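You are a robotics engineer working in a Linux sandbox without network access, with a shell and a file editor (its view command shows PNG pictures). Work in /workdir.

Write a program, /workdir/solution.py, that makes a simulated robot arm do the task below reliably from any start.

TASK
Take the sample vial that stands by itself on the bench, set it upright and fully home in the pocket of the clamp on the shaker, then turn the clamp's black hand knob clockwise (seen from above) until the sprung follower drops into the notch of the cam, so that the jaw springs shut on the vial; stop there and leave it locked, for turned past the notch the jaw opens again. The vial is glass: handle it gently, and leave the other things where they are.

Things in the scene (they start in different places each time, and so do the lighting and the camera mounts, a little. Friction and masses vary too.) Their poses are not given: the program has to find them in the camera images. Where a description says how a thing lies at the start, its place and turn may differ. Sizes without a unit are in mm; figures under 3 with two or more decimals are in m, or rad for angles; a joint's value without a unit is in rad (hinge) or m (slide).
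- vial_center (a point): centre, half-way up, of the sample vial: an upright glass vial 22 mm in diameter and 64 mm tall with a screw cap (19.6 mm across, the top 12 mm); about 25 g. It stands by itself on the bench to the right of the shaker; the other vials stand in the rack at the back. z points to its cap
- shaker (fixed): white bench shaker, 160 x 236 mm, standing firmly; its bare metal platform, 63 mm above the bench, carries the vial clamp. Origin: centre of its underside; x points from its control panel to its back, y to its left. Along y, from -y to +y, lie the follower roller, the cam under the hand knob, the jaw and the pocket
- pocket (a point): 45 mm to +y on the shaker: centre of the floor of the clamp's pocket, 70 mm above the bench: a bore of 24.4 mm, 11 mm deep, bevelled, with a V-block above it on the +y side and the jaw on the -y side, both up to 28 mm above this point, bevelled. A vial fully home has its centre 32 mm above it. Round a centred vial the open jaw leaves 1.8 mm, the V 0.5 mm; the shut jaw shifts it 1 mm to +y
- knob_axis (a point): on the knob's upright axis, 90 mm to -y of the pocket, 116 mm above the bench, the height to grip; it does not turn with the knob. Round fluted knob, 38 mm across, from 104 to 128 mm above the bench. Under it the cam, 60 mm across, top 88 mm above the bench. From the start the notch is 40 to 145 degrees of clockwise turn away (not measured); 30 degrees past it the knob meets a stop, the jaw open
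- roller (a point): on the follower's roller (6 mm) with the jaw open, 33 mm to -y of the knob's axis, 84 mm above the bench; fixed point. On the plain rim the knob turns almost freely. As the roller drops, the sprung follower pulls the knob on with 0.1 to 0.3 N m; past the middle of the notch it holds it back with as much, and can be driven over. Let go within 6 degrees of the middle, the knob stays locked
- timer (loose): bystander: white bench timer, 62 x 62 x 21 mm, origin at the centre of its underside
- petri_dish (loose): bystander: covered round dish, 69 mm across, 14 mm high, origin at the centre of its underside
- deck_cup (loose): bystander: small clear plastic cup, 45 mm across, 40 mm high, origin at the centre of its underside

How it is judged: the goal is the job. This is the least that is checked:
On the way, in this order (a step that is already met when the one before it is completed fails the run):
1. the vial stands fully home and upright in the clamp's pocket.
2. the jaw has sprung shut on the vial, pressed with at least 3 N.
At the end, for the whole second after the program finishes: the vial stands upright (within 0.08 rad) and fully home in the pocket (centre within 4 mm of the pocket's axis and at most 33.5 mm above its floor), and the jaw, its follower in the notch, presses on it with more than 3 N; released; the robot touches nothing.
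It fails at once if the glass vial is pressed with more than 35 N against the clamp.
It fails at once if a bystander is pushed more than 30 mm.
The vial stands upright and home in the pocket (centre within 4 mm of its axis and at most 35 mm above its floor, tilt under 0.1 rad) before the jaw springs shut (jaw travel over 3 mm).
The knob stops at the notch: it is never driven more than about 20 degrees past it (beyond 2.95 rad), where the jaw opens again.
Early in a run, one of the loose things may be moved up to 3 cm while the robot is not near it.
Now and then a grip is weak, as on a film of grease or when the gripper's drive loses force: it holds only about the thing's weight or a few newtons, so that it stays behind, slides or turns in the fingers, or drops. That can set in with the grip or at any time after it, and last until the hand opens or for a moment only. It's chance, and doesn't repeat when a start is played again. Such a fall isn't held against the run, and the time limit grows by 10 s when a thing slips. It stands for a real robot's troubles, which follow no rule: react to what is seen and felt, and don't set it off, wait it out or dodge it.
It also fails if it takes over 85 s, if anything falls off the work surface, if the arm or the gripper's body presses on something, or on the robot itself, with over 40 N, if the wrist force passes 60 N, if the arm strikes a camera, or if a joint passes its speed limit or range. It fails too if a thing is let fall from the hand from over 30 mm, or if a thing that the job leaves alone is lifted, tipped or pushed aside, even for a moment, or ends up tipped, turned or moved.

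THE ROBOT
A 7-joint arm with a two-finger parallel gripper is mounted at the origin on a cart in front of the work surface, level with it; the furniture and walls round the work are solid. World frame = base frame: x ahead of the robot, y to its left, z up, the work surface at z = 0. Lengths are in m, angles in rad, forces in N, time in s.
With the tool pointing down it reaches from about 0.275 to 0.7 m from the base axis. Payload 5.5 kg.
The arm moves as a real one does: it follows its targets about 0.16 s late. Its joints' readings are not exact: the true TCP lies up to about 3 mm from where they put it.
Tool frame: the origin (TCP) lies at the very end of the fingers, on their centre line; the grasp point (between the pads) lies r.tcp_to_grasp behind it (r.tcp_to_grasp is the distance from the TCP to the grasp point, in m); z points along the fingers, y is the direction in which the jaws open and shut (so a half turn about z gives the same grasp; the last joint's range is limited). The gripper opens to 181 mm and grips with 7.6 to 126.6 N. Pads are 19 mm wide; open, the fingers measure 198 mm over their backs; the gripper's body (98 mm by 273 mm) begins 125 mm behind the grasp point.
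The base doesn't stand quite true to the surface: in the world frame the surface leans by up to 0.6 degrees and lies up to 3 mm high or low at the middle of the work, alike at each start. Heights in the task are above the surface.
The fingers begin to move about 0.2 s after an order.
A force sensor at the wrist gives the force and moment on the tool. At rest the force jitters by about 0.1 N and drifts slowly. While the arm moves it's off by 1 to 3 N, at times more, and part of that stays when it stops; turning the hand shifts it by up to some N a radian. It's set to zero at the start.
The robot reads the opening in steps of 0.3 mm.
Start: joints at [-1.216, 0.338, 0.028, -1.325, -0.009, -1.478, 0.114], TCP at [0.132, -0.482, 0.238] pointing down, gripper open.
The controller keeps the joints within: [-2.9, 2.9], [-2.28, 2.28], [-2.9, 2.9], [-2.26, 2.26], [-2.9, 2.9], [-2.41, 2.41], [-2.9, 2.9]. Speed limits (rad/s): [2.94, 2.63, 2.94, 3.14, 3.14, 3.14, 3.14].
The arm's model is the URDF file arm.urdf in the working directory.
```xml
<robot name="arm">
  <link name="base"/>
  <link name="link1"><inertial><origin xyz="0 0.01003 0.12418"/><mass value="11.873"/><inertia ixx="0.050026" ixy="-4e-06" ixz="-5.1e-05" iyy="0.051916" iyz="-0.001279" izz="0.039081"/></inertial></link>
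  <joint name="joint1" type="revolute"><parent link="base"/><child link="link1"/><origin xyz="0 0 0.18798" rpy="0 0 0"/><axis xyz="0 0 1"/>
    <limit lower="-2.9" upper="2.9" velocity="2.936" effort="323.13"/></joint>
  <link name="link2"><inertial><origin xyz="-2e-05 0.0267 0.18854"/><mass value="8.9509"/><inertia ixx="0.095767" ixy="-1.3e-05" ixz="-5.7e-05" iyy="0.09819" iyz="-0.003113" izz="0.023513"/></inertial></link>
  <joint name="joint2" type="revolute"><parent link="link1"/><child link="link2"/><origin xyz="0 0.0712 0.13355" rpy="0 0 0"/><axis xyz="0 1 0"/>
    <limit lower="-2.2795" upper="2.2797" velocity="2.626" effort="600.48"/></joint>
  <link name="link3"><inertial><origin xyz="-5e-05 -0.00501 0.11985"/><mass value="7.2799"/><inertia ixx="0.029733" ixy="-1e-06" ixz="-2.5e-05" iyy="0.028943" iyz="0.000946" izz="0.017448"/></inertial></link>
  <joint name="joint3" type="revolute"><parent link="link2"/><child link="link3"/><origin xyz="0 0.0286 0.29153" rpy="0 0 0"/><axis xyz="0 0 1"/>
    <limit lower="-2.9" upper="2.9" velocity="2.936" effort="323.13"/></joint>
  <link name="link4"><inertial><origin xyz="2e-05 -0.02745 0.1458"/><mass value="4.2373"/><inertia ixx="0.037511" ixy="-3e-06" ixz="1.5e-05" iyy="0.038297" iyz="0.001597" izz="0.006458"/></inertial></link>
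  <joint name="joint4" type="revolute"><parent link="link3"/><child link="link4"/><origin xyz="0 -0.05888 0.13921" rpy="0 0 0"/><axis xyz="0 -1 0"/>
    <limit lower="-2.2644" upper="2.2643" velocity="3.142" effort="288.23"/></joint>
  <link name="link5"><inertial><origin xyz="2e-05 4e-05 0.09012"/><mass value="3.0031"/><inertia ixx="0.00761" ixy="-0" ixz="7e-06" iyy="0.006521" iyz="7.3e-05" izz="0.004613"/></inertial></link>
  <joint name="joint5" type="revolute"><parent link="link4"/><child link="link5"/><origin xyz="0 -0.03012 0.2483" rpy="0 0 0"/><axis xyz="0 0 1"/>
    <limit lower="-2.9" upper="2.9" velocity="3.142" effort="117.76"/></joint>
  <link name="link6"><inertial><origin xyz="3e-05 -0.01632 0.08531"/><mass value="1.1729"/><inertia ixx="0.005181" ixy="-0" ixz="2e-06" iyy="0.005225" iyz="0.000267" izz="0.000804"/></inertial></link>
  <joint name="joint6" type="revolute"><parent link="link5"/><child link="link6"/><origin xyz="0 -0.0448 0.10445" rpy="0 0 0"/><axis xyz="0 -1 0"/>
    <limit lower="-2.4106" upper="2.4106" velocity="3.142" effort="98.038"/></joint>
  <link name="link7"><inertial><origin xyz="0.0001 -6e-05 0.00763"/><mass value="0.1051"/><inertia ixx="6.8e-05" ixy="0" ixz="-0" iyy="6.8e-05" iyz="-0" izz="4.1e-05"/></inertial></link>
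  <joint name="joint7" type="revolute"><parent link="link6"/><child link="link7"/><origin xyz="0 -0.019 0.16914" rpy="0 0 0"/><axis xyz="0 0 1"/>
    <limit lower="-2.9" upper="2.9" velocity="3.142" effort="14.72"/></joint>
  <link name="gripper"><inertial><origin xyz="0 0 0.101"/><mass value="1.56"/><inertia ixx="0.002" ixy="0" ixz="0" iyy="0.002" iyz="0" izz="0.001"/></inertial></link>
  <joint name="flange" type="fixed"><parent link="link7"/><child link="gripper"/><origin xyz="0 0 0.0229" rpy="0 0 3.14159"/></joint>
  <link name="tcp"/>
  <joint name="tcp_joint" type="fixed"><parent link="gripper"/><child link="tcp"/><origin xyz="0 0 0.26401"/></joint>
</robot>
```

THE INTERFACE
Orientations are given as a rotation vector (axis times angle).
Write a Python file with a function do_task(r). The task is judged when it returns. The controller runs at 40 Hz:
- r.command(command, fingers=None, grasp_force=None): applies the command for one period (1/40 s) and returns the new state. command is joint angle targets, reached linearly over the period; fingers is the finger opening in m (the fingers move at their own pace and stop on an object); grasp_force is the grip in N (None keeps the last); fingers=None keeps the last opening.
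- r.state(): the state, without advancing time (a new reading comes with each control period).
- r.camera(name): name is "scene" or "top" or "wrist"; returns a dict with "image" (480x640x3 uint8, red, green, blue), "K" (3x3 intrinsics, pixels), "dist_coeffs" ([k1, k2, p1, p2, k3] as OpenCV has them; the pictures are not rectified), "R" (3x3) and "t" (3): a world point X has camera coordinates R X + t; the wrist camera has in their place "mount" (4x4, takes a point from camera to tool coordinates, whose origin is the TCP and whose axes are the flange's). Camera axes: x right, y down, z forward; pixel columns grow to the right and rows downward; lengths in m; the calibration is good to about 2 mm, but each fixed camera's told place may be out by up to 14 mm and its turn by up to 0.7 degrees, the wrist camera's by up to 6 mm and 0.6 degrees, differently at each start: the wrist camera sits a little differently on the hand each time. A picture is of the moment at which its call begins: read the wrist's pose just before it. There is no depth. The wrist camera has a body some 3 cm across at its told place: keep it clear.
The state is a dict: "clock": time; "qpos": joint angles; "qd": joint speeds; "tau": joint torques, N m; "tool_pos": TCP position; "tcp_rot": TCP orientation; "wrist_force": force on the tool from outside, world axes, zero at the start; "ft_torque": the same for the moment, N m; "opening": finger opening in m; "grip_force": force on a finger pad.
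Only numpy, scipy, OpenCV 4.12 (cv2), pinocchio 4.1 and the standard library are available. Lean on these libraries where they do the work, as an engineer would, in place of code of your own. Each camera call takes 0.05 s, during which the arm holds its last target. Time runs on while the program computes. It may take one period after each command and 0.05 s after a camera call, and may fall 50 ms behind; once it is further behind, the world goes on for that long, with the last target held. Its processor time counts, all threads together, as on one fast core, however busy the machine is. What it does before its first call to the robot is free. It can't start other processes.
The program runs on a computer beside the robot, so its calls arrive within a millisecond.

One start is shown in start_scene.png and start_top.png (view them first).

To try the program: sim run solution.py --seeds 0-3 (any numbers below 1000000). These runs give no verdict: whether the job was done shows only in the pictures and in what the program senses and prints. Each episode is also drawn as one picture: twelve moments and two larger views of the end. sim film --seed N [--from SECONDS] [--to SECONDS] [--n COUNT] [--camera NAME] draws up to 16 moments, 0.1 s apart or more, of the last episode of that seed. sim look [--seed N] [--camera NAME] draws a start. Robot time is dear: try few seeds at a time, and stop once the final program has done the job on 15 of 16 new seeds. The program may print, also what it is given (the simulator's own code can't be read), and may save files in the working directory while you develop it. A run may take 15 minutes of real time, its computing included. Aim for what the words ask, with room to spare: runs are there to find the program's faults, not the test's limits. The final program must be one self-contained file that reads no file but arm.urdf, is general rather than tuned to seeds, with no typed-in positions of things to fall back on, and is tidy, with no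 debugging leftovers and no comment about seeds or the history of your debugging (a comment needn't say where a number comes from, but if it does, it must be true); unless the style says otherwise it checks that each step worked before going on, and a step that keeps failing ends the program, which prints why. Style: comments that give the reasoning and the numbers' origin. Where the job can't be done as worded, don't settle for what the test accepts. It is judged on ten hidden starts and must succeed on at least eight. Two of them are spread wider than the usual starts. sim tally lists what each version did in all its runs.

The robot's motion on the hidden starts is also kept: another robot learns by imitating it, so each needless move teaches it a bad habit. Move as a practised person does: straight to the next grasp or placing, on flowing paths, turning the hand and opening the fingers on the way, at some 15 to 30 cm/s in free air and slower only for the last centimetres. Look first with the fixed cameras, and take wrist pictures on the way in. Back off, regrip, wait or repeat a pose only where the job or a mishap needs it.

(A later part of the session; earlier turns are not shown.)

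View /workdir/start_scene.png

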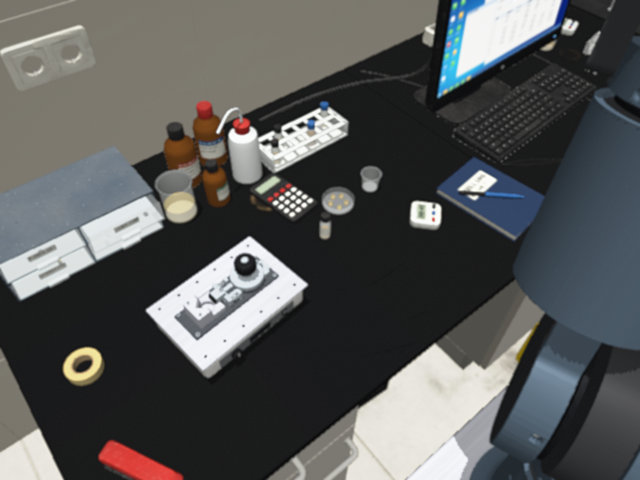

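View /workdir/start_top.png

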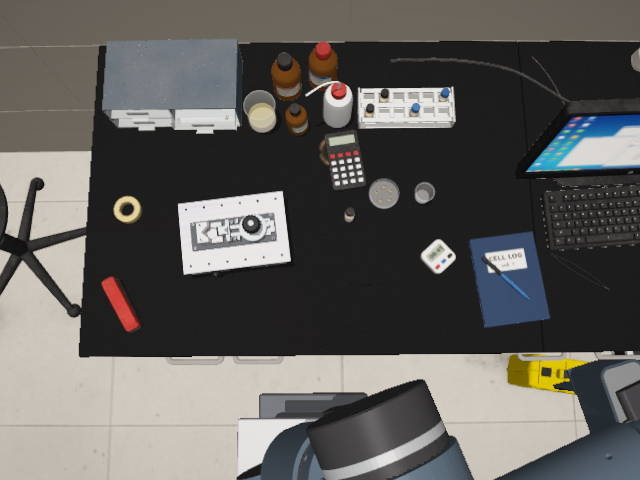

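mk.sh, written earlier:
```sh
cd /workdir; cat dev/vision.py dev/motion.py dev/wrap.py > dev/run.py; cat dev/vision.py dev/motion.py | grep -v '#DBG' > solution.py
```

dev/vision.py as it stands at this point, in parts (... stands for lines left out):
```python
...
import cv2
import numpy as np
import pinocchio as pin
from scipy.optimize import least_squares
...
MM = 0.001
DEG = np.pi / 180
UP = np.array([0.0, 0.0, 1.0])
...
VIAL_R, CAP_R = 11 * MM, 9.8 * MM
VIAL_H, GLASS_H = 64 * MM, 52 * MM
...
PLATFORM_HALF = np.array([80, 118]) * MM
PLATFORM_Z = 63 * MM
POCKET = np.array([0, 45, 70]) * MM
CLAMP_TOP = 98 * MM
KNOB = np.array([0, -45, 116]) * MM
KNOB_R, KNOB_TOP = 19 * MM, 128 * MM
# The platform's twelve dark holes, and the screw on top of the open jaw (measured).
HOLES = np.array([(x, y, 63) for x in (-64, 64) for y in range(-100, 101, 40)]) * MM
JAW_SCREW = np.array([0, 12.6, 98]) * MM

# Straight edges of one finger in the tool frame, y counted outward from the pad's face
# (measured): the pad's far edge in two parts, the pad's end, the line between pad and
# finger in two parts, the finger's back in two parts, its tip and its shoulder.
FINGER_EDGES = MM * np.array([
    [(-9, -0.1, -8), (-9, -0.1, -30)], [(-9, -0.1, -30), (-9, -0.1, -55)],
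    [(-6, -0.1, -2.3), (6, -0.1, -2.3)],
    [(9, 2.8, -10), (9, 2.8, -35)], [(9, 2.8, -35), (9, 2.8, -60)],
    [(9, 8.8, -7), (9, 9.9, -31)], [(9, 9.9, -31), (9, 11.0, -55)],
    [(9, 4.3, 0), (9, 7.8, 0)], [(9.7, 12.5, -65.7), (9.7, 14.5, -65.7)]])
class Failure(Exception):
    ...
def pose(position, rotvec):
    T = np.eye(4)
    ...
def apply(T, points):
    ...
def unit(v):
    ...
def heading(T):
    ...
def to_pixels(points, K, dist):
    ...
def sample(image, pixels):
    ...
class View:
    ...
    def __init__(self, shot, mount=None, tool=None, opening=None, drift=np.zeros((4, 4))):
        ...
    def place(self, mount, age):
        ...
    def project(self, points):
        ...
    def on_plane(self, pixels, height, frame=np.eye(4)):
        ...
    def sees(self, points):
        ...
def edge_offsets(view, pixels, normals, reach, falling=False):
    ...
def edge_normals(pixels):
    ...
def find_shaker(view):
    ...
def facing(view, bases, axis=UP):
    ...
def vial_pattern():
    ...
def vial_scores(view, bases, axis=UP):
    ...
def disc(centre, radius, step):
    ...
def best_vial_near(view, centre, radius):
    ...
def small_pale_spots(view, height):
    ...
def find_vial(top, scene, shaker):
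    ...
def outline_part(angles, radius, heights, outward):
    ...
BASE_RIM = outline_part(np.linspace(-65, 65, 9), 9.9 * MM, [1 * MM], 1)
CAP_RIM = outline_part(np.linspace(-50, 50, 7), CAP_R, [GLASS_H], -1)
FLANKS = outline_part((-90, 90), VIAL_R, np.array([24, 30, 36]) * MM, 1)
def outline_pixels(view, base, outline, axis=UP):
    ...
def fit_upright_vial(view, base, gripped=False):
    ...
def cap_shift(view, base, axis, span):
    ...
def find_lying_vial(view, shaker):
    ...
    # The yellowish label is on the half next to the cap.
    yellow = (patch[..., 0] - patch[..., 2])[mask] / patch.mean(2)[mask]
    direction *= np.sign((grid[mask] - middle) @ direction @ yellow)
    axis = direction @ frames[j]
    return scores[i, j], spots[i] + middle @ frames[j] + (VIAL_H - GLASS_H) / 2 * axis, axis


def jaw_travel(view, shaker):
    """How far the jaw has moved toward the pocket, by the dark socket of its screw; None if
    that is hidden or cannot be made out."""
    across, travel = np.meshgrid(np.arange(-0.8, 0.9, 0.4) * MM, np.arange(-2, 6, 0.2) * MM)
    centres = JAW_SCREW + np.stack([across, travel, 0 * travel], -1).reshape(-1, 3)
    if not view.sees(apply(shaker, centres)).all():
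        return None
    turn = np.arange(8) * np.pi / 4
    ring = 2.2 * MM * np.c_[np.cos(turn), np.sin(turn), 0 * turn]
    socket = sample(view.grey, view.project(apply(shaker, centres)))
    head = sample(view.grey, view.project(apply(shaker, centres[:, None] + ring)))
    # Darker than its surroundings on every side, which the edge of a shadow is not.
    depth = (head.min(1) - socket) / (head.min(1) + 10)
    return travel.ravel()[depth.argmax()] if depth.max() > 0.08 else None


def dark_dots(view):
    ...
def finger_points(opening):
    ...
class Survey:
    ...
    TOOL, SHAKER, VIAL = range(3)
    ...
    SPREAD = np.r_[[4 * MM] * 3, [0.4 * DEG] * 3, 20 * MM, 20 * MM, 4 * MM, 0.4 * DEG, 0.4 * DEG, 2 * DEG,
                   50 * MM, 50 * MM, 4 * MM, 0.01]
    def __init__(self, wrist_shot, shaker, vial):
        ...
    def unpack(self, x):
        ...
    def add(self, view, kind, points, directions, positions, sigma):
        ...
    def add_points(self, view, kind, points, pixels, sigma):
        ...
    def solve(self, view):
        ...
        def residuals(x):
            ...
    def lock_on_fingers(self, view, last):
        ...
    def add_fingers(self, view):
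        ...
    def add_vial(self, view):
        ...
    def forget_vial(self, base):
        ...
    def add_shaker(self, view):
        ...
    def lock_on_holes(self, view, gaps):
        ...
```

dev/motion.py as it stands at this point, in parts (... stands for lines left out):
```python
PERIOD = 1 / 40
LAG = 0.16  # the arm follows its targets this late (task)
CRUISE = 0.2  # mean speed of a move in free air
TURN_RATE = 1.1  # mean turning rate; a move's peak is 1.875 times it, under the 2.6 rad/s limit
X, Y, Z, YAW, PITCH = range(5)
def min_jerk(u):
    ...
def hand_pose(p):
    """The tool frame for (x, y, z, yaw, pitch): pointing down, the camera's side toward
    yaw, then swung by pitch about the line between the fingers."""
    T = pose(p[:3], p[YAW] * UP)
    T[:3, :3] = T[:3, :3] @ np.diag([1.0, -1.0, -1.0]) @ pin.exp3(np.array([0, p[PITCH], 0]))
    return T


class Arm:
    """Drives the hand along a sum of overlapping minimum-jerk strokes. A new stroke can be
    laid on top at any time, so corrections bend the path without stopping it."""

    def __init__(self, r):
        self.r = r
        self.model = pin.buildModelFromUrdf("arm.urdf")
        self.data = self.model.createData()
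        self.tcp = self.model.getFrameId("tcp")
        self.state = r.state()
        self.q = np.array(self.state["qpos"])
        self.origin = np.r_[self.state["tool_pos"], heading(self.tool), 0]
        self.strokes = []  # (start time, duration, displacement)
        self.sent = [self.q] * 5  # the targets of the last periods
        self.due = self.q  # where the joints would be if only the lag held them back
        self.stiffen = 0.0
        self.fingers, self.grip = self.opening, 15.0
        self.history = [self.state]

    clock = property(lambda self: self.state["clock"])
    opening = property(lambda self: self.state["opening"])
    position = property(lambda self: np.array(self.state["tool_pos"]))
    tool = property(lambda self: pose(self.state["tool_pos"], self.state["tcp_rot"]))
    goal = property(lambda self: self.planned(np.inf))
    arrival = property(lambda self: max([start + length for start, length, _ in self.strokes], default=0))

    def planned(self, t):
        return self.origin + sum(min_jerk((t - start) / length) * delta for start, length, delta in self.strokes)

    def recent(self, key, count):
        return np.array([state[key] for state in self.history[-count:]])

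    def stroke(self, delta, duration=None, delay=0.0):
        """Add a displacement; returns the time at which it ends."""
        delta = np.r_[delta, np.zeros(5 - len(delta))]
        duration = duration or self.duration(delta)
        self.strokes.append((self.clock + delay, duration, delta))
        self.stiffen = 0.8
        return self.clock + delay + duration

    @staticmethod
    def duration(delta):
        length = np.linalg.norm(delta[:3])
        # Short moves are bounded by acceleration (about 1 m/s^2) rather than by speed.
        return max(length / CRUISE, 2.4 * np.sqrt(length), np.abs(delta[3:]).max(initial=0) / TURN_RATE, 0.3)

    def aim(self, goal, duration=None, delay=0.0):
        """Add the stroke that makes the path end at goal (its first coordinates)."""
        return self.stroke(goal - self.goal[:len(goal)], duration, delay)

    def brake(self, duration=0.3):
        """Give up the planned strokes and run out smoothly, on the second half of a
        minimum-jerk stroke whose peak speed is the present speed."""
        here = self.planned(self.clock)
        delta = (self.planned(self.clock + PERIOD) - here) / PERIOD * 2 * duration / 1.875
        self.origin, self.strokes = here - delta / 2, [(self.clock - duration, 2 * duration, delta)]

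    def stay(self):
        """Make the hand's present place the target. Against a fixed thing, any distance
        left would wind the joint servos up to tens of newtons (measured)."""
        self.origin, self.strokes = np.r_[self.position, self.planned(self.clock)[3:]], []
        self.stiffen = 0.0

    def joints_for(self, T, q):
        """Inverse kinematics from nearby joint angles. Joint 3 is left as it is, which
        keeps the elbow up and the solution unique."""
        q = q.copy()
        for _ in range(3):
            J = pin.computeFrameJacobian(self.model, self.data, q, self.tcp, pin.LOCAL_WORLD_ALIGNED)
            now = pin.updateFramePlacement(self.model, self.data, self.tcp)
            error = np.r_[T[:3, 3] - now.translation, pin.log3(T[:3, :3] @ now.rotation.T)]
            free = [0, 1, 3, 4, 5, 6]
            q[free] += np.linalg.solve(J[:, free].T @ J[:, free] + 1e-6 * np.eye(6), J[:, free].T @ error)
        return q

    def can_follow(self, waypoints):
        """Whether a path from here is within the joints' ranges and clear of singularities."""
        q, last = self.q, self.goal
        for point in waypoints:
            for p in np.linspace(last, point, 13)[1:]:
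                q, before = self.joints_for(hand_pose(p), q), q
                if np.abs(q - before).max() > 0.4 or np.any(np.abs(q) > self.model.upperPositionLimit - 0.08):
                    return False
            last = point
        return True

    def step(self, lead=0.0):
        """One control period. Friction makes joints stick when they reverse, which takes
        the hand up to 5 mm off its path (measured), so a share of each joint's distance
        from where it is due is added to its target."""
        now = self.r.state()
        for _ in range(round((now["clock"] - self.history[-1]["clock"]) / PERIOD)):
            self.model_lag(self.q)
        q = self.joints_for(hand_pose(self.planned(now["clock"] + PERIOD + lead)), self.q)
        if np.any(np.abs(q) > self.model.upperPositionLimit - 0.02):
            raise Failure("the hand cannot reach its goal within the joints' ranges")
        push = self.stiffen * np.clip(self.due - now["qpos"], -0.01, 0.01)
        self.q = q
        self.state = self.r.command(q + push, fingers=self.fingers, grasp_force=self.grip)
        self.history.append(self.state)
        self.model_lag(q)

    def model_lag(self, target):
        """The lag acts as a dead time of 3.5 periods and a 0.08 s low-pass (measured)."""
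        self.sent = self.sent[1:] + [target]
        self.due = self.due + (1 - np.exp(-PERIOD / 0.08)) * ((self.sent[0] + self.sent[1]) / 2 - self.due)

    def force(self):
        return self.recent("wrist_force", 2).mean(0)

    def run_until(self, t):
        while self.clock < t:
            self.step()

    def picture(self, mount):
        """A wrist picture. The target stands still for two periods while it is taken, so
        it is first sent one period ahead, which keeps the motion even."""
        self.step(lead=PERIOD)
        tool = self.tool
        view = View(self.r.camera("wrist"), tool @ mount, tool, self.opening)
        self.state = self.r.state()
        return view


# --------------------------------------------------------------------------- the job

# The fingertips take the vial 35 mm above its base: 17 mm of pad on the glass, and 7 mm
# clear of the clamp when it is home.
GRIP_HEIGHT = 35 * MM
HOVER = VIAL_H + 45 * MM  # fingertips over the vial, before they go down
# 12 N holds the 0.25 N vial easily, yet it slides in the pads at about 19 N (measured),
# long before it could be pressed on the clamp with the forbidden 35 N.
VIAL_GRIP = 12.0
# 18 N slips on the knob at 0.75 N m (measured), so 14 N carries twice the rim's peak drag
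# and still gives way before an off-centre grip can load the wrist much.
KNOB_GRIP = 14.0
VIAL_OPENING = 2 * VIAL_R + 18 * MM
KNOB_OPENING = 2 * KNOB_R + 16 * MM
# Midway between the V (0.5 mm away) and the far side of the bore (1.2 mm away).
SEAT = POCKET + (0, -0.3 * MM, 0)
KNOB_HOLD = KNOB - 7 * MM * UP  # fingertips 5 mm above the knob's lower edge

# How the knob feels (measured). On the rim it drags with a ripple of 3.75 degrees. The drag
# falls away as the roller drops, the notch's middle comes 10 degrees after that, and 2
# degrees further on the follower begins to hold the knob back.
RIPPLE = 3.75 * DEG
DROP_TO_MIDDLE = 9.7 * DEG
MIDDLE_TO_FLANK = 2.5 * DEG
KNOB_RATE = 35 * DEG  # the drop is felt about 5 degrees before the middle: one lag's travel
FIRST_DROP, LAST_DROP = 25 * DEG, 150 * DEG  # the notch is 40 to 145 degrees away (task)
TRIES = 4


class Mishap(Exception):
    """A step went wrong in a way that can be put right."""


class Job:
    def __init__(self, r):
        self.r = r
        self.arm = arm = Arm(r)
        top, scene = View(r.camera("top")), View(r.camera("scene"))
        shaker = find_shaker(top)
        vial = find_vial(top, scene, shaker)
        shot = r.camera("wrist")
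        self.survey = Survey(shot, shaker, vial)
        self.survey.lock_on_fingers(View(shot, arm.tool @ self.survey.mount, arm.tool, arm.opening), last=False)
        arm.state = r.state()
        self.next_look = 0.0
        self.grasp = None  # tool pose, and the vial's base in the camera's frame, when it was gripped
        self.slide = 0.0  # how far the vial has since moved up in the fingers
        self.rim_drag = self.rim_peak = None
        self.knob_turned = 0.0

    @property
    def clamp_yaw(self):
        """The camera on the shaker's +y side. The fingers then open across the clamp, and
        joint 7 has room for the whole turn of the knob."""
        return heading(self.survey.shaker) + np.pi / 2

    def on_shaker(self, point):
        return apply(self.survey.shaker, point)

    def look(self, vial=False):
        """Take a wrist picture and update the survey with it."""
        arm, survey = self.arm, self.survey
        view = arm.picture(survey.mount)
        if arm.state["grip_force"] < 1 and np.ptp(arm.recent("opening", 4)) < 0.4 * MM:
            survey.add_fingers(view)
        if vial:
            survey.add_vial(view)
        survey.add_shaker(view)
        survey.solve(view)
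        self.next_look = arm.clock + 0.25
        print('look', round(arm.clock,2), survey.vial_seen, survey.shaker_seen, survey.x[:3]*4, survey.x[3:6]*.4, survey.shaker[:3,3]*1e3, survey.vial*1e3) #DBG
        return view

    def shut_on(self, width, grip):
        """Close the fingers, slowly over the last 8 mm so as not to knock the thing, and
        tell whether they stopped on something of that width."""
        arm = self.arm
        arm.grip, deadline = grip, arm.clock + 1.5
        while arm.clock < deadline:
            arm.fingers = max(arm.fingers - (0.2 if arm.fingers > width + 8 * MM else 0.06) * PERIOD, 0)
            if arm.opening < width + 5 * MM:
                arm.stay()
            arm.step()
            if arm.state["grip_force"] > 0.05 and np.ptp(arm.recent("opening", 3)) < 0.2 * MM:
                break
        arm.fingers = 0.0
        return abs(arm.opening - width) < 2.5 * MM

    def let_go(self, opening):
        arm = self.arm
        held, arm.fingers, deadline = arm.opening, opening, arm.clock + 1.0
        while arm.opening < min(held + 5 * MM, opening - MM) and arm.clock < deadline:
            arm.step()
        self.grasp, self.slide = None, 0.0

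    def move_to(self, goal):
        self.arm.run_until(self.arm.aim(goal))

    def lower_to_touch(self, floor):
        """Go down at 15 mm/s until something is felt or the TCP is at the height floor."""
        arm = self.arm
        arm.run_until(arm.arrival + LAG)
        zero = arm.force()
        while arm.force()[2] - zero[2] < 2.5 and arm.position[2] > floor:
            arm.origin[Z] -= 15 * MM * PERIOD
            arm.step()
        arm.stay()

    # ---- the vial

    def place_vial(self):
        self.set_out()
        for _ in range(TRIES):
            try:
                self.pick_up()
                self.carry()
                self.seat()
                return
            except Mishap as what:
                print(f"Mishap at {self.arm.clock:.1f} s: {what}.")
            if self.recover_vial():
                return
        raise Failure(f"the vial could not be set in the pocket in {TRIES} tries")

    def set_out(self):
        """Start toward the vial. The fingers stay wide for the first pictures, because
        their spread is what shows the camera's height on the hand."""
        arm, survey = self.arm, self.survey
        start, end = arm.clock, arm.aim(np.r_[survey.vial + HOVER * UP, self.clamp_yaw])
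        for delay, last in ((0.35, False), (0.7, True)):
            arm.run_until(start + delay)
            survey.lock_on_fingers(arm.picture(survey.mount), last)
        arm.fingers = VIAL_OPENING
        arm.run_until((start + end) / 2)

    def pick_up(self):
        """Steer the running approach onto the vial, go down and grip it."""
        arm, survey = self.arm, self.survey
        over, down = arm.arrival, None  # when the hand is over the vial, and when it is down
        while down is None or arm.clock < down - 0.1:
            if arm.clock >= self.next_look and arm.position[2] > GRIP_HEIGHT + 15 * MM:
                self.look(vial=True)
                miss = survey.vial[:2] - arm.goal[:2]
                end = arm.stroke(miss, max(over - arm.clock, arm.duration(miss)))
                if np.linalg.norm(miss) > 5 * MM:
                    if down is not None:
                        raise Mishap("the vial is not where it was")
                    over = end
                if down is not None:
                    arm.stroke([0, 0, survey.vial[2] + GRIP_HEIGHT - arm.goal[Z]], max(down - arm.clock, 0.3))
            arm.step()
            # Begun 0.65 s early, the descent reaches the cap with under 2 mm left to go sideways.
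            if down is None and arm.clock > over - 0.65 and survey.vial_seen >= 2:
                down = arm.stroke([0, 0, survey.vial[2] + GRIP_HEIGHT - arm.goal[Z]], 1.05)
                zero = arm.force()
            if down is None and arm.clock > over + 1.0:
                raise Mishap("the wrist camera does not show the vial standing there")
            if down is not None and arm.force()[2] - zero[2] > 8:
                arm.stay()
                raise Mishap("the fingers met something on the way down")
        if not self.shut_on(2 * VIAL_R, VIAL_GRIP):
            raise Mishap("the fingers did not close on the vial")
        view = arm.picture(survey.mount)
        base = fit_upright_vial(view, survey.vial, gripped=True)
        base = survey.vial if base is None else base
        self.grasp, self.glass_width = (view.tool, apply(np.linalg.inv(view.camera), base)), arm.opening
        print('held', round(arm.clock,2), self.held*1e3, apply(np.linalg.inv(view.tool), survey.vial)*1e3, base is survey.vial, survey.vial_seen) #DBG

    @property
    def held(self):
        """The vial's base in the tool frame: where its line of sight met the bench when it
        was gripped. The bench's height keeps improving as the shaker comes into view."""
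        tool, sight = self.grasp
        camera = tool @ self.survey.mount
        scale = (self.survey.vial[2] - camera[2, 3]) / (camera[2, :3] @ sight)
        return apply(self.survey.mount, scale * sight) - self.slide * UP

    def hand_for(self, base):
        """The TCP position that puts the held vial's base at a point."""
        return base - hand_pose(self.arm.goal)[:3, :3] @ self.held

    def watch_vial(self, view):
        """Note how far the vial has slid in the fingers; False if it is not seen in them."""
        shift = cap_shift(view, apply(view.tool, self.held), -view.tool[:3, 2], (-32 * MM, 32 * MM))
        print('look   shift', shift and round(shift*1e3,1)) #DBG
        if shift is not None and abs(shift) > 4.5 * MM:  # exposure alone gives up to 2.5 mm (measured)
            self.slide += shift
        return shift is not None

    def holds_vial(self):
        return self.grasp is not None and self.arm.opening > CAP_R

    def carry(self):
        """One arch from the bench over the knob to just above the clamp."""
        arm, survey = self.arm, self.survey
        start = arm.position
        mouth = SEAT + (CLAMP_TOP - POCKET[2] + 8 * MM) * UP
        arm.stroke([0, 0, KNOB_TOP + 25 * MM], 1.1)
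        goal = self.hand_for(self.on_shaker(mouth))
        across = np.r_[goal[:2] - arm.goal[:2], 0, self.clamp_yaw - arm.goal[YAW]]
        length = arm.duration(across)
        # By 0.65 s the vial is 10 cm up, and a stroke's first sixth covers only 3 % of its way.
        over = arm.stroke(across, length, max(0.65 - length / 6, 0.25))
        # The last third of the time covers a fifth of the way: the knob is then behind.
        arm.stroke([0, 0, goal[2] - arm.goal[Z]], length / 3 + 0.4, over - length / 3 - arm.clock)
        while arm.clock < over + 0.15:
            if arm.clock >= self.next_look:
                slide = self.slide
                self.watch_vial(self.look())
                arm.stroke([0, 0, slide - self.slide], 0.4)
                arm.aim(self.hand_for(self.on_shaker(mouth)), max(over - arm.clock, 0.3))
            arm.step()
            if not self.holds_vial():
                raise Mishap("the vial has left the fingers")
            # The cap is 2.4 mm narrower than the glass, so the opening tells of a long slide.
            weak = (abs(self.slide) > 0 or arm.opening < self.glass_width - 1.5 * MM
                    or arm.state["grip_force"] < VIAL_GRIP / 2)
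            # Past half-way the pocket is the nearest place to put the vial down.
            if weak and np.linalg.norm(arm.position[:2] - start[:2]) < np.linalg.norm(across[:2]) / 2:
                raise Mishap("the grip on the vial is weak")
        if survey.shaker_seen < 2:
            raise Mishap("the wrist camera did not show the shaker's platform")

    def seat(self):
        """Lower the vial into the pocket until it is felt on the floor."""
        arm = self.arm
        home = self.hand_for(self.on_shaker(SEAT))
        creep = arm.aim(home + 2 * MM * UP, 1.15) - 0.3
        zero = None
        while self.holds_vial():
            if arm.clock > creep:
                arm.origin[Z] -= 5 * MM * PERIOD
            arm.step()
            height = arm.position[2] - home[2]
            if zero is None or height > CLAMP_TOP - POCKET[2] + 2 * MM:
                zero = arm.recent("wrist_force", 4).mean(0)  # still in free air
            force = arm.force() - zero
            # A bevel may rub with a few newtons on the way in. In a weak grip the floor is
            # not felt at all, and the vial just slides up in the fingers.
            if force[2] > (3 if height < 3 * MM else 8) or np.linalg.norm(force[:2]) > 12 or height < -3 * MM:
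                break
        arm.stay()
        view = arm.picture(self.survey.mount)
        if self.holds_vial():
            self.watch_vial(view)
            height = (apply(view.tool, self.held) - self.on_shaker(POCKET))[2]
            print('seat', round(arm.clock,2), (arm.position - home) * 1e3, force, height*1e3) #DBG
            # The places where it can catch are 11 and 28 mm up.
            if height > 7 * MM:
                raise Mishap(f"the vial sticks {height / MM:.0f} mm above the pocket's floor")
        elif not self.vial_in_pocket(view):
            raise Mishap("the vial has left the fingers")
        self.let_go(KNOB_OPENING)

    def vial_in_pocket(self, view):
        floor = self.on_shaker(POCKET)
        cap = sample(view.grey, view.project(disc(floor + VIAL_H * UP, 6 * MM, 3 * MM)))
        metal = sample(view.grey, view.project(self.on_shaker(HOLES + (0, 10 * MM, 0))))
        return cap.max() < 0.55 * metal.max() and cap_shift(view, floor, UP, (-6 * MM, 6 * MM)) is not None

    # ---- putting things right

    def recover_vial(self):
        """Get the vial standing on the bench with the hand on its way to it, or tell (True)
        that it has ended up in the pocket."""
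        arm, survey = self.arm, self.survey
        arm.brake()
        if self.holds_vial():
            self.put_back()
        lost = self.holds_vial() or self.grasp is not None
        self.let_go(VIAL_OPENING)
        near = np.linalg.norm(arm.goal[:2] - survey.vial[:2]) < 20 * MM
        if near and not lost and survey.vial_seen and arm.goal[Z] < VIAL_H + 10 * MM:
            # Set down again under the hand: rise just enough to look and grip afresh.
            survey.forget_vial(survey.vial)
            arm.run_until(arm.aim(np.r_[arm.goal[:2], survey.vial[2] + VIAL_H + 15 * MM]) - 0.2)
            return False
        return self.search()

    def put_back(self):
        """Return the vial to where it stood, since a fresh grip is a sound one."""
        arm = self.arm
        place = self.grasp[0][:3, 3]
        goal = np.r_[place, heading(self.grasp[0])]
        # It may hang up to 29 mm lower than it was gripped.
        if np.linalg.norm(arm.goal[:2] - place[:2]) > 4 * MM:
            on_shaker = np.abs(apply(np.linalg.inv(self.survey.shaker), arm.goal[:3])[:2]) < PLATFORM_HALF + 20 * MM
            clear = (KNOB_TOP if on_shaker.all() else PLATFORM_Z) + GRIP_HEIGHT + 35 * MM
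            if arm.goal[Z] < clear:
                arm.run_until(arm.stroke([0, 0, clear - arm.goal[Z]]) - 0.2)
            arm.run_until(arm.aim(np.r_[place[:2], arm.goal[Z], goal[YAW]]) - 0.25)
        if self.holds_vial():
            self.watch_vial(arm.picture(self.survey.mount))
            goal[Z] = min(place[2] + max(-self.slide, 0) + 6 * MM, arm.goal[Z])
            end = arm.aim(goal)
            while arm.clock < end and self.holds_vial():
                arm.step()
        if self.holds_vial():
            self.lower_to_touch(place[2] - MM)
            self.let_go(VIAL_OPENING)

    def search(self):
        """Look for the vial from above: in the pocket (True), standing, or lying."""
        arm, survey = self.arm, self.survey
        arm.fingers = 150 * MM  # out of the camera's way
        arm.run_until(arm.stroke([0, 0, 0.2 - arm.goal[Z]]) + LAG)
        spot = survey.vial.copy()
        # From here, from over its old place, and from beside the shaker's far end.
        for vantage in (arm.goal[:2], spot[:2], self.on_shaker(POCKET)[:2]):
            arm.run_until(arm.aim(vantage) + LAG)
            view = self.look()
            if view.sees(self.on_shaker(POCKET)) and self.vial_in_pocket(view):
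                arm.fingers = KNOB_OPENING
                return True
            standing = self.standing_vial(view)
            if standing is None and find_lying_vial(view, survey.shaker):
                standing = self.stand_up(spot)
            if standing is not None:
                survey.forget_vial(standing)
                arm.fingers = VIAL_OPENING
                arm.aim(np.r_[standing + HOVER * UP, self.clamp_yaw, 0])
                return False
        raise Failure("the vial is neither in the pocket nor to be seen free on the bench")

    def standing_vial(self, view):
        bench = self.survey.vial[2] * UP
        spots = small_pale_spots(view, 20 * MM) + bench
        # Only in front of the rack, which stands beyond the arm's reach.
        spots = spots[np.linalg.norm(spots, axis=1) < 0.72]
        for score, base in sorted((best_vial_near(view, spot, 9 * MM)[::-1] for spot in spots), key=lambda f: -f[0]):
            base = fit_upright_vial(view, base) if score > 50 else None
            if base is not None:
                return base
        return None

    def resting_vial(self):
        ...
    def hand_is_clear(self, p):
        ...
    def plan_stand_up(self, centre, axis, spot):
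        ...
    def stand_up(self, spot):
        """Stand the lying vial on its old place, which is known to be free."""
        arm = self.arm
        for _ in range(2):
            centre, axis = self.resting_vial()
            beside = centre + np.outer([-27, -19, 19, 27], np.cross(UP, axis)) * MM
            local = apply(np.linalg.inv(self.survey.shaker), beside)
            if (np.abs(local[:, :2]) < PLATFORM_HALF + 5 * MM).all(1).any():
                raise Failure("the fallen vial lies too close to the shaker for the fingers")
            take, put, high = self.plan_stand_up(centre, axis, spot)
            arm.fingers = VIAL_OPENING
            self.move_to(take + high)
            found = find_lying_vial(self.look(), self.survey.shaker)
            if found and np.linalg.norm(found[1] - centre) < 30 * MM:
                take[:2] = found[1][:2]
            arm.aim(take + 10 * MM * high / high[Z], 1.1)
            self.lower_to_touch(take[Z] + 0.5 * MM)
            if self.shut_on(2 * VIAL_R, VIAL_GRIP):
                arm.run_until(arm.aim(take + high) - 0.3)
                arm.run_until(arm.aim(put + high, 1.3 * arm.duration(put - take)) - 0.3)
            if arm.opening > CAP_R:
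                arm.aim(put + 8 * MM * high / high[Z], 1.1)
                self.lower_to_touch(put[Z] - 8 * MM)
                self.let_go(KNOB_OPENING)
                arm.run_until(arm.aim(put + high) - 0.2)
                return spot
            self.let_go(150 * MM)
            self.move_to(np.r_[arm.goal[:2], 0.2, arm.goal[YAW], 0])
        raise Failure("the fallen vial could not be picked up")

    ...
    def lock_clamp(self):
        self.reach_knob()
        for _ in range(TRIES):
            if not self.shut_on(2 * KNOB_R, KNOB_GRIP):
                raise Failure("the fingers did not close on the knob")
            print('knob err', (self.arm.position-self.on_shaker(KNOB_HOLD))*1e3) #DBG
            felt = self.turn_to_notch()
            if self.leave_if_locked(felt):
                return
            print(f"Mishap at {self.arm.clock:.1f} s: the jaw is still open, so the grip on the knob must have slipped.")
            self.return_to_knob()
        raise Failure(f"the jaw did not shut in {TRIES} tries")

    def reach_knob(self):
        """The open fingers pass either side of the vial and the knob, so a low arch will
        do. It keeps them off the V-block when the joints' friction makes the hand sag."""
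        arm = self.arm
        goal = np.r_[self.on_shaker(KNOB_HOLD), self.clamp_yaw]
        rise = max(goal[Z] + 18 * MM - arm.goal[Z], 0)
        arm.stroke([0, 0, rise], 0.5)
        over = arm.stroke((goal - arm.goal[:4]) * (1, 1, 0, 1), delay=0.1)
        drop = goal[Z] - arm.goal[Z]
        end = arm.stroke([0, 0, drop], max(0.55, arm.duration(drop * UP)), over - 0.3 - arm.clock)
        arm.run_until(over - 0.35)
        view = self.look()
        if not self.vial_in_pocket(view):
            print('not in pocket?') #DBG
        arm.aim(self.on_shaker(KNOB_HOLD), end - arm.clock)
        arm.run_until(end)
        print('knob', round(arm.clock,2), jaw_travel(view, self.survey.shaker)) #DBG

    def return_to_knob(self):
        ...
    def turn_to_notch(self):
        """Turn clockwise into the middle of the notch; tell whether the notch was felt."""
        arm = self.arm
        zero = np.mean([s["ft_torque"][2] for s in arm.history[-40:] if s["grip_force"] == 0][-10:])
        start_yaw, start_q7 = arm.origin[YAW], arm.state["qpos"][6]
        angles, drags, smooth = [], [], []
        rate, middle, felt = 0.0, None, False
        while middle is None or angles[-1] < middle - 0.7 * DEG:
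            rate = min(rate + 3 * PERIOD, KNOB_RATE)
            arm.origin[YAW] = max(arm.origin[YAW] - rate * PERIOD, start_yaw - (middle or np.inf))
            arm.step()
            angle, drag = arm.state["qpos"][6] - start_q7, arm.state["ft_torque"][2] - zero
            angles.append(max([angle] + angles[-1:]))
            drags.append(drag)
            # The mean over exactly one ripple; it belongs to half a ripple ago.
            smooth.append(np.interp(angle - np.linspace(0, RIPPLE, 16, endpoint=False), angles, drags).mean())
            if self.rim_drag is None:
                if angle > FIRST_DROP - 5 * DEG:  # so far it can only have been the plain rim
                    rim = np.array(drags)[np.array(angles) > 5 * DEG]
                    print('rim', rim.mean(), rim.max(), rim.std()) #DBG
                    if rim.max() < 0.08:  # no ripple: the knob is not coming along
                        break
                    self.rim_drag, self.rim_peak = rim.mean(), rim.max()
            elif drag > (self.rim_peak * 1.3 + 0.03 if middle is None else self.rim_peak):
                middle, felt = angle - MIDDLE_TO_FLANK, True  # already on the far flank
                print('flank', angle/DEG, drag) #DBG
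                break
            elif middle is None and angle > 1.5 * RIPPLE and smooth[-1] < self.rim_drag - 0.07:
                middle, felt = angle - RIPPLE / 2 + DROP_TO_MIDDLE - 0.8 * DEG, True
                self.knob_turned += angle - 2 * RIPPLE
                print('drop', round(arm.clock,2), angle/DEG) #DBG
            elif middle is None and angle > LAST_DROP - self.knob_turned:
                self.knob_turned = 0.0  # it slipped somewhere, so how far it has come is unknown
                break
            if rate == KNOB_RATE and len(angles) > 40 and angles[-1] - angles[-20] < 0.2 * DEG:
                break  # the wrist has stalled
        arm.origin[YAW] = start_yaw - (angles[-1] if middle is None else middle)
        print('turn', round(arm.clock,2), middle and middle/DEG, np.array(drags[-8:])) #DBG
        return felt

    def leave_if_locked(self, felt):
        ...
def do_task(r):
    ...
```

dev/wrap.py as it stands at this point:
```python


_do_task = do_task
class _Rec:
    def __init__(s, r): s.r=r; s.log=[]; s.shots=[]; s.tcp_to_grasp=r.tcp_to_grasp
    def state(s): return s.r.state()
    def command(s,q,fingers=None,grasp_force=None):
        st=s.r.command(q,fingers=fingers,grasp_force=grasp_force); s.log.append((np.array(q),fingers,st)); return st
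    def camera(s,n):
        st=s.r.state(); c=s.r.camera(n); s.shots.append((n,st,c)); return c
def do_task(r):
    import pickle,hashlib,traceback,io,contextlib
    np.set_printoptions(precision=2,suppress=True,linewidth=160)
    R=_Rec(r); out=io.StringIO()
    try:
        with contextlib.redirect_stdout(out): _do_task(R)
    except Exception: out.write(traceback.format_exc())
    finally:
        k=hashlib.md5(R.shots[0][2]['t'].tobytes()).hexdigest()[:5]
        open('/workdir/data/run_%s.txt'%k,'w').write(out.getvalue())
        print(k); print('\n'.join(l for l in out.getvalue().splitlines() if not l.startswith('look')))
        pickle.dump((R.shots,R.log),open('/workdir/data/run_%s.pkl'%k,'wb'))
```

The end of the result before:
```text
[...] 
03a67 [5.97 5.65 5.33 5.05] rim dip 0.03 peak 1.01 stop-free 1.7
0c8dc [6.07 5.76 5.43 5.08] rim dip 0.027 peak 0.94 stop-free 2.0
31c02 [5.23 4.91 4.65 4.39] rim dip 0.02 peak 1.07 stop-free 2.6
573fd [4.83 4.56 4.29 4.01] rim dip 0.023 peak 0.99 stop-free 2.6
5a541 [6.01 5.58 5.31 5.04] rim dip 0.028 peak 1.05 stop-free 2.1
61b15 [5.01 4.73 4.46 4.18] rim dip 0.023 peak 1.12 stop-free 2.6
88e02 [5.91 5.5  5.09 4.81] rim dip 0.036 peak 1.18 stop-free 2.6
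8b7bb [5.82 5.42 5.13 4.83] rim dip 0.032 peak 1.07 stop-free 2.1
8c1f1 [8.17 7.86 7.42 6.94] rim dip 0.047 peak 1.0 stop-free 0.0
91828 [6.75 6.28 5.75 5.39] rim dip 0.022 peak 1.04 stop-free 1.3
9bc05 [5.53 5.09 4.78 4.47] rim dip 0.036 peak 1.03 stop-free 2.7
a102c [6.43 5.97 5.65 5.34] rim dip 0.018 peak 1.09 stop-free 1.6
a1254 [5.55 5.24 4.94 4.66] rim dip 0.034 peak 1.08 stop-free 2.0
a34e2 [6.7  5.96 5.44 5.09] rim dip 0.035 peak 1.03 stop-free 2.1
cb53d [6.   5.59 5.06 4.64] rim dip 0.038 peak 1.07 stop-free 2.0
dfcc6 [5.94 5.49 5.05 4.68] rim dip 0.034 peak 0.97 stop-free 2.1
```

```bash
cd /workdir; python - <<'E'
def rep(s,a,b):
    assert a in s,a
    return s.replace(a,b)
def between(s,a,b,new):
    i=s.index(a); j=s.index(b,i); return s[:i]+new+s[j:]
s=open('dev/vision.py').read()
s=rep(s,"[0, 12.6, 98]","[0, 12, 98]")
s=rep(s,"def jaw_travel",'''def cap_over_pocket(view, shaker):
    """Whether the dark cap is where an upright vial in the pocket has it."""
    top = apply(shaker, POCKET + VIAL_H * UP)
    points = disc(top, 18 * MM, 2 * MM)
    radius, grey = np.linalg.norm(points - top, axis=1), sample(view.grey, view.project(points))
    ratio = np.percentile(grey[radius < 6 * MM], 80) / np.median(grey[radius > 13 * MM])
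    print('cap ratio', ratio) #DBG
    # Bare metal gives about 1, the cap 0.2 to 0.5 (measured).
    return bool(view.sees(top)) and ratio < 0.75


def jaw_travel''')
open('dev/vision.py','w').write(s)

s=open('dev/motion.py').read()
s=between(s,"    def picture(","\n\n# ----",'''    def picture(self, survey):
        """A wrist picture. The target stands still for two periods while it is taken, so
        it is first sent one period ahead, which keeps the motion even."""
        self.step(lead=PERIOD)
        before = self.history[-2]
        change = np.linalg.inv(self.tool) - np.linalg.inv(pose(before["tool_pos"], before["tcp_rot"]))
        view = View(self.r.camera("wrist"), survey.mount, self.tool, self.opening,
                    change / (self.clock - before["clock"]))
        view.place(survey.mount, survey.age)
        self.state = self.r.state()
        return view
''')
s=s.replace("arm.picture(survey.mount)","arm.picture(survey)").replace("arm.picture(self.survey.mount)","arm.picture(self.survey)")
s=rep(s,"View(shot, arm.tool @ self.survey.mount, arm.tool","View(shot, self.survey.mount, arm.tool")
s=rep(s,'''        if vial:
            survey.add_vial(view)
''','''        self.vial_in_sight = vial and survey.add_vial(view)
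''')
s=rep(s,"        self.next_look = 0.0\n","        self.next_look = 0.0\n        self.vial_in_sight = False\n        self.glass_width = None  # the opening as read with the glass in the fingers\n")
s=rep(s,'''                self.seat()
                return''','''                self.seat()
                self.reach_knob()
                return''')
s=rep(s,'''            if self.recover_vial():
                return''','''            if self.recover_vial():
                self.move_to(np.r_[self.on_shaker(KNOB_HOLD)[:2], self.arm.goal[Z], self.clamp_yaw])
                self.move_to(self.on_shaker(KNOB_HOLD))
                return''')
s=rep(s,"    def place_vial(self):\n",'    def place_vial(self):\n        """Ends with the vial home and the open fingers round the knob."""\n')
s=rep(s,"        self.reach_knob()\n        for _","        for _")
s=between(s,"    def pick_up(","        if not self.shut_on(2 * VIAL_R, VIAL_GRIP):",'''    def pick_up(self):
        """Steer the running approach onto the vial, go down and grip it."""
        arm, survey = self.arm, self.survey
        over, down = arm.arrival, None  # when the hand is over the vial, and when it is down
        while down is None or arm.clock < down - 0.1:
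            if arm.clock >= self.next_look and (down is None or arm.clock < down - 0.35):
                self.look(vial=True)
                delay = 0.0
                moved = np.linalg.norm(survey.vial[:2] - arm.goal[:2]) > 5 * MM
                if moved and (down is not None or arm.goal[Z] < VIAL_H + 10 * MM):
                    # Keep, or bring, the fingertips above the cap before going sideways.
                    arm.brake(0.2)
                    rise = max(VIAL_H + 15 * MM - arm.goal[Z], 0)
                    delay, down = (arm.stroke([0, 0, rise]) - arm.clock) * (arm.position[2] < VIAL_H + 10 * MM), None
                miss = survey.vial[:2] - arm.goal[:2]
                end = arm.stroke(miss, max(over - arm.clock, arm.duration(miss)), delay)
                if moved:
                    over = end + (0.5 if arm.goal[Z] < HOVER - 10 * MM else 0.0)
                if down is not None:
                    arm.stroke([0, 0, survey.vial[2] + GRIP_HEIGHT - arm.goal[Z]], down - arm.clock)
            arm.step()
            # Begun 0.65 s early, the descent reaches the cap with under 2 mm left to go sideways.
            if down is None and arm.clock > over - 0.65 and survey.vial_seen >= 2:
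                drop = (survey.vial[2] + GRIP_HEIGHT - arm.goal[Z]) * UP
                down, zero = arm.stroke(drop, 1.6 * arm.duration(drop)), arm.force()
            if down is None and arm.clock > over + 1.0:
                raise Mishap("the wrist camera does not show the vial standing there")
            if down is not None and arm.force()[2] - zero[2] > 8:
                arm.stay()
                raise Mishap("the fingers met something on the way down")
''')
s=between(s,"        while arm.clock < over + 0.15:","            arm.step()\n            if not self.holds",'''        # The last picture is timed for when the hand is nearly still over the pocket.
        looks = list(np.arange(over, arm.clock + 0.2, -0.3))
        while arm.clock < over + 0.15:
            if looks and arm.clock >= looks[-1]:
                looks.pop()
                self.watch_vial(self.look())
                miss = self.hand_for(self.on_shaker(mouth)) - arm.goal[:3]
                arm.stroke(miss[:2], max(over - arm.clock, 0.3))
                arm.stroke(miss[2] * UP, 0.4)  # at once, for a vial that has slid hangs lower
''')
s=rep(s,"> 12 or height < -3 * MM:\n                break","> 12 or arm.position[2] < lowest:\n                break")
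s=rep(s,"        zero = None\n        while self.holds","        lowest = max(home[2] - 4 * MM, self.on_shaker(POCKET)[2] + CLAMP_TOP - POCKET[2] + 2 * MM)  # tips off the V\n        zero = None\n        while self.holds")
s=rep(s,'''        elif not self.vial_in_pocket(view):
            raise Mishap("the vial has left the fingers")
''','''        else:
            raise Mishap("the vial has left the fingers")
''')
s=between(s,"    def vial_in_pocket(","    # ---- putting","")
s=between(s,"    def recover_vial(","    def standing_vial",'''    def recover_vial(self):
        """Get the vial standing on the bench with the hand on its way to it, or tell (True)
        that it has ended up in the pocket."""
        arm, survey = self.arm, self.survey
        arm.brake(0.2)
        if self.holds_vial():
            self.put_back()
        self.let_go(VIAL_OPENING)
        if np.linalg.norm(arm.goal[:2] - survey.vial[:2]) < 30 * MM:
            self.look(vial=True)
            if self.vial_in_sight:
                self.next_look = arm.clock
                return False
        return self.search()

    def put_back(self):
        """Stand the vial where it stood, since a fresh grip is a sound one."""
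        arm = self.arm
        place, yaw = self.grasp[0][:3, 3], heading(self.grasp[0])
        if np.linalg.norm(arm.goal[:2] - place[:2]) > 8 * MM:
            local = apply(np.linalg.inv(self.survey.shaker), arm.goal[:3])
            if local[2] < CLAMP_TOP + GRIP_HEIGHT and np.linalg.norm((local - POCKET)[:2]) < 15 * MM:
                # Slowly out of the clamp: a quick start would throw the hand sideways.
                rise = CLAMP_TOP + GRIP_HEIGHT + 3 * MM - local[2]
                arm.run_until(arm.stroke(rise * UP, 0.6 + rise / 0.025) - 0.2)
            # The vial may hang up to 29 mm lower than it was gripped.
            near_shaker = (np.abs(local[:2]) < PLATFORM_HALF + 20 * MM).all()
            rise = (KNOB_TOP if near_shaker else PLATFORM_Z) + GRIP_HEIGHT + 35 * MM - arm.goal[Z]
            if rise > 0:
                arm.run_until(arm.stroke(rise * UP) - 0.2)
            arm.run_until(arm.aim(np.r_[place[:2], arm.goal[Z], yaw]) - 0.25)
        if self.holds_vial() and arm.goal[Z] > place[2] + 2 * MM:
            self.watch_vial(arm.picture(self.survey))
            end = arm.aim(np.r_[place[:2], min(place[2] + max(-self.slide, 0) + 5 * MM, arm.goal[Z])])
            while arm.clock < end and self.holds_vial():
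                arm.step()
            self.lower_to_touch(place[2])

    def search(self):
        """Look for the vial from above: in the pocket (True), standing, or lying."""
        arm, survey = self.arm, self.survey
        end = arm.stroke([0, 0, LOOKOUT - arm.goal[Z]])
        arm.run_until(end - 0.4)
        arm.fingers = 150 * MM  # out of the camera's way
        spot = survey.vial.copy()
        # From here, from over its old place, and from over the pocket.
        for vantage in (arm.goal[:2], spot[:2], self.on_shaker(POCKET)[:2]):
            arm.run_until(arm.aim(vantage) + LAG)
            view = self.look()
            if survey.shaker_seen and cap_over_pocket(view, survey.shaker):
                arm.fingers = KNOB_OPENING
                return True
            standing = self.standing_vial(view)
            if standing is None and find_lying_vial(view, survey.shaker):
                standing = self.stand_up(spot)
            if standing is not None:
                survey.forget_vial(standing)
                arm.fingers = VIAL_OPENING
                arm.run_until(arm.aim(np.r_[standing[:2], arm.goal[Z], self.clamp_yaw, 0]) - 0.6)
                arm.stroke([0, 0, HOVER - arm.goal[Z]])
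                return False
        raise Failure("the vial is neither in the pocket nor to be seen free on the bench")

''')
s=rep(s,"np.r_[arm.goal[:2], 0.2, arm","np.r_[arm.goal[:2], LOOKOUT, arm")
s=rep(s,"# 12 N holds","LOOKOUT = 0.2  # from this height the wrist camera takes in half a metre of bench\n# 12 N holds")
s=between(s,"        arm.run_until(over - 0.35)","        arm.run_until(end)\n",'''        arm.run_until(over - 0.1)
        view = self.look()
        if not cap_over_pocket(view, self.survey.shaker):
            raise Mishap("the vial does not stand in the pocket")
        arm.aim(self.on_shaker(KNOB_HOLD), max(end - arm.clock, 0.3))
''')
s=between(s,"# How the knob feels","KNOB_RATE",'''# How the knob feels (measured). On the rim it drags with 0.13 N m and a ripple of 3.75 degrees;
# the mean over one ripple stays within 0.05 N m of that. In the notch the mean falls by
# 0.15 N m, and the middle comes 7.3 degrees after it has fallen by 0.08 N m. Some 2 degrees
# further on the follower begins to hold the knob back.
RIPPLE = 3.75 * DEG
DROP = 0.08
DROP_TO_MIDDLE = 7.3 * DEG
MIDDLE_TO_FLANK = 3 * DEG
''')
s=rep(s,"# the drop is felt about 5 degrees before the middle: one lag's travel","# the lag's travel, 5.6 degrees, then fits between the drop and the middle")
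s=rep(s,'''smooth[-1] < self.rim_drag - 0.07:
                middle, felt = angle - RIPPLE / 2 + DROP_TO_MIDDLE - 0.8 * DEG, True''','''smooth[-1] < self.rim_drag - DROP:
                crossing = np.interp(self.rim_drag - DROP, [smooth[-1], smooth[-2]], [angles[-1], angles[-2]])
                middle, felt = crossing + DROP_TO_MIDDLE, True''')
s=rep(s,"            # The mean over exactly one ripple; it belongs to half a ripple ago.\n","")
open('dev/motion.py','w').write(s)

s=open('dev/wrap.py').read()
s=rep(s,"        st=s.r.command","        fingers=_fault(s,fingers)\n        st=s.r.command")
s=s.replace("_do_task = do_task","_do_task = do_task\ndef _fault(s,f): return f")
open('dev/wrap.py','w').write(s)
E
cat > dev/f_drop.py <<'E'
def _fault(s,f):
    if not s.log: return f
    st=s.log[-1][2]
    if not hasattr(s,'t') and st['grip_force']>5 and st['tool_pos'][2]>0.15: s.t=st['clock']
    return 0.03 if hasattr(s,'t') and st['clock']<s.t+0.15 else f
E
cat > dev/f_knob.py <<'E'
def _fault(s,f):
    if not s.log: return f
    st=s.log[-1][2]
    if not hasattr(s,'q') and st['grip_force']>5 and st['opening']>.03: s.q=st['qpos'][6]; s.on=0; s.at=[-1,.6][int(st['tool_pos'][1]>.1)]
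    if hasattr(s,'q'):
        if s.on==0 and st['qpos'][6]>s.q+s.at: s.on=1
        if s.on==1 and f>.05: s.on=2
        if s.on==1: return .040
    return f
E
cat > dev/f_stay.py <<'E'
def _fault(s,f):
    if not s.log: return f
    st=s.log[-1][2]
    if not hasattr(s,'t') and st['grip_force']>5: s.t=st['clock']; s.on=1
    if hasattr(s,'t') and s.on:
        if f>.03 or st['tool_pos'][2]>.055: s.on=0
        else: return .0225
    return f
_carry=Job.carry
def _c(self):
    st=self.arm.step
    def step(*a,**k):
        st(*a,**k); self.arm.state=dict(self.arm.state,grip_force=12.)
    self.arm.step=step
    try: _carry(self)
    finally: del self.arm.step
Job.carry=_c
E
cat > dev/f_miss.py <<'E'
_SEAT=SEAT; SEAT=SEAT+(0,.006,0)
_rv=Job.recover_vial
def _r(self):
    global SEAT; SEAT=_SEAT; return _rv(self)
Job.recover_vial=_r
E
cat >> dev/mk.sh <<'E'
for f in drop knob stay miss; do cat dev/run.py dev/f_$f.py > dev/inject_$f.py; done
E
sh dev/mk.sh; F='grep -v -e printed'; sim run dev/run.py --seeds 6,11,12 | $F; sim run dev/inject_drop.py --seeds 0-1 | $F; sim run dev/inject_knob.py --seeds 2,7 | $F
```

```text
seed 6: ran (13.97 s)
  peaks (forces smoothed over 0.04 s; joint_speed as a share of its limit): {'wrist_N': 14.65, 'joint_speed': 0.38}
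    8b7bb
    held 3.6 [ 0.12 -0.27 35.45] [-0.05 -0.28 35.45] False 5
    seat 7.78 [-0.08  0.42 -1.02] [0.03 0.22 4.6 ] -1.0141733615235822
    cap ratio 0.35088575
    knob 9.12 0.0001999999999999993
    knob err [ 0.12 -0.08 -0.39]
    rim 0.13221659798609545 0.21216311137536376 0.06330613312977863
    drop 11.25 50.09487977659075
    turn 11.53 56.70577848617923 [-0.03  0.02  0.04  0.04  0.03  0.04  0.03  0.05]
    jaw 3.3999999999999986
    jaw end 3.3999999999999986
    The vial is in the pocket and the clamp is locked.
seed 11: ran (16.4 s, 0.05 s of it while the program computed)
  peaks (forces smoothed over 0.04 s; joint_speed as a share of its limit): {'wrist_N': 15.48, 'joint_speed': 0.42}
    a102c
    held 3.95 [ 0.67 -0.19 35.48] [ 0.05 -0.24 35.48] False 4
    seat 8.1 [-0.09  0.69  0.45] [-0.41 -0.04  4.13] 0.47713372935936915
    cap ratio 0.38979268
    knob 9.45 0.0001999999999999993
    knob err [-0.03 -0.01 -0.46]
    rim 0.13867837845142594 0.2081009926623207 0.054082823389887305
    drop 13.6 120.85651917053092
    turn 13.9 127.52177484582839 [-0.06 -0.08 -0.07 -0.04 -0.02 -0.    0.    0.02]
    jaw None
    jaw None
    jaw 3.599999999999999
    jaw end 3.599999999999999
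    The vial is in the pocket and the clamp is locked.
seed 12: ran (16.82 s, 0.05 s of it while the program computed)
  peaks (forces smoothed over 0.04 s; joint_speed as a share of its limit): {'wrist_N': 16.52, 'joint_speed': 0.31}
    a1254
    held 4.55 [ 0.15 -0.19 35.01] [-0.06 -0.06 35.01] False 4
    seat 9.1 [-0.13  0.23 -4.42] [0.49 0.34 1.37] -4.222883715066267
    cap ratio 0.28070277
    knob 10.45 0.0001999999999999993
    knob err [ 0.12 -0.05 -0.44]
    rim 0.1374922074748605 0.20912528054257679 0.0540409827097346
    drop 14.03 100.8431367073241
    turn 14.32 107.99113274565649 [-0.03 -0.05  0.01  0.04  0.03  0.04  0.03  0.05]
    jaw None
    jaw None
    jaw 3.9999999999999982
    jaw end 3.799999999999999
    The vial is in the pocket and the clamp is locked.
seed 6 drawn, picture: /workdir/pics/film_38_6.png
seed 11 drawn, picture: /workdir/pics/film_38_11.png
seed 12 drawn, picture: /workdir/pics/film_38_12.png
3 run
seed 0: ran (35.38 s, 0.12 s of it while the program computed)
  peaks (forces smoothed over 0.04 s; joint_speed as a share of its limit): {'wrist_N': 25.12, 'joint_speed': 0.58}
    /workdir/dev/inject_drop.py:363: RuntimeWarning: invalid value encountered in scalar divide
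      ratio = np.percentile(grey[radius < 6 * MM], 80) / np.median(grey[radius > 13 * MM])
    91828
    held 3.42 [ 0.42 -0.34 35.53] [-0.05 -0.4  35.53] False 4
    Mishap at 4.7 s: the grip on the vial is weak.
    cap ratio nan
    Mishap at 17.9 s: the wrist camera does not show the vial standing there.
    cap ratio nan
    Mishap at 30.2 s: the wrist camera does not show the vial standing there.
    cap ratio nan
    cap ratio nan
    cap ratio 0.92512864
    Stopped: the vial is neither in the pocket nor to be seen free on the bench.
seed 1: ran (8.37 s)
  peaks (forces smoothed over 0.04 s; joint_speed as a share of its limit): {'wrist_N': 3.86, 'joint_speed': 0.43}
    /workdir/dev/inject_drop.py:363: RuntimeWarning: invalid value encountered in scalar divide
      ratio = np.percentile(grey[radius < 6 * MM], 80) / np.median(grey[radius > 13 * MM])
    88e02
    held 3.9 [ 0.48 -0.17 35.38] [ 0.   -0.14 35.38] False 4
    Mishap at 5.0 s: the grip on the vial is weak.
    cap ratio nan
    Stopped: the fallen vial lies too close to the shaker for the fingers.
seed 0 drawn, picture: /workdir/pics/film_40_0.png
seed 1 drawn, picture: /workdir/pics/film_40_1.png
2 run
seed 2: ran (16.15 s, 0.05 s of it while the program computed)
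  peaks (forces smoothed over 0.04 s; joint_speed as a share of its limit): {'wrist_N': 17.81, 'joint_speed': 0.3}
    31c02
    held 3.8 [ 0.18 -0.25 35.69] [-0.19 -0.69 35.69] False 5
    seat 7.3 [ 0.1   0.12 -0.67] [-1.06  0.04  6.26] -0.6662443540232516
    cap ratio 0.39426255
    knob 8.65 0.0005999999999999996
    knob err [ 0.02 -0.   -0.45]
    rim -0.0019316996018368215 0.00805399163273389 0.006156712802670238
    turn 9.93 None [-0.    0.   -0.   -0.   -0.    0.01 -0.02  0.01]
    Mishap at 10.2 s: the jaw is still open, so the grip on the knob must have slipped.
    knob err [-0.34 -0.36 -1.12]
    rim 0.12620462348780903 0.2032290728703158 0.07029514501415358
    drop 13.38 76.33823496372202
    turn 13.65 82.94111348970225 [-0.05 -0.05 -0.01  0.01  0.02  0.01  0.01  0.01]
    jaw 4.199999999999999
    jaw end 3.9999999999999982
    The vial is in the pocket and the clamp is locked.
seed 7: ran (17.37 s, 0.05 s of it while the program computed)
  peaks (forces smoothed over 0.04 s; joint_speed as a share of its limit): {'wrist_N': 9.27, 'joint_speed': 0.34}
    03a67
    held 3.85 [-0.09 -0.26 35.51] [-0.08 -0.36 35.51] False 5
    seat 7.9 [ 0.04  0.23 -1.32] [-0.66  0.69  4.77] -1.3052290798406252
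    cap ratio 0.28007483
    knob 9.25 0.0005999999999999996
    knob err [ 0.16  0.05 -0.33]
    rim 0.13166877553221812 0.20938691180013846 0.05442247951980943
    drop 11.25 45.72530790082266
    turn 11.53 52.37622497112099 [-0.02 -0.03 -0.02 -0.02 -0.03 -0.02 -0.02 -0.01]
    Mishap at 11.8 s: the jaw is still open, so the grip on the knob must have slipped.
    knob err [ 0.16  0.11 -0.67]
    drop 14.62 63.3912065564118
    turn 14.88 70.21181799902726 [-0.02 -0.04 -0.06  0.    0.02  0.01  0.01  0.01]
    jaw None
    jaw None
    jaw 3.599999999999999
    jaw end 3.799999999999999
    The vial is in the pocket and the clamp is locked.
seed 2 drawn, picture: /workdir/pics/film_42_2.png
seed 7 drawn, picture: /workdir/pics/film_42_7.png
2 run
```

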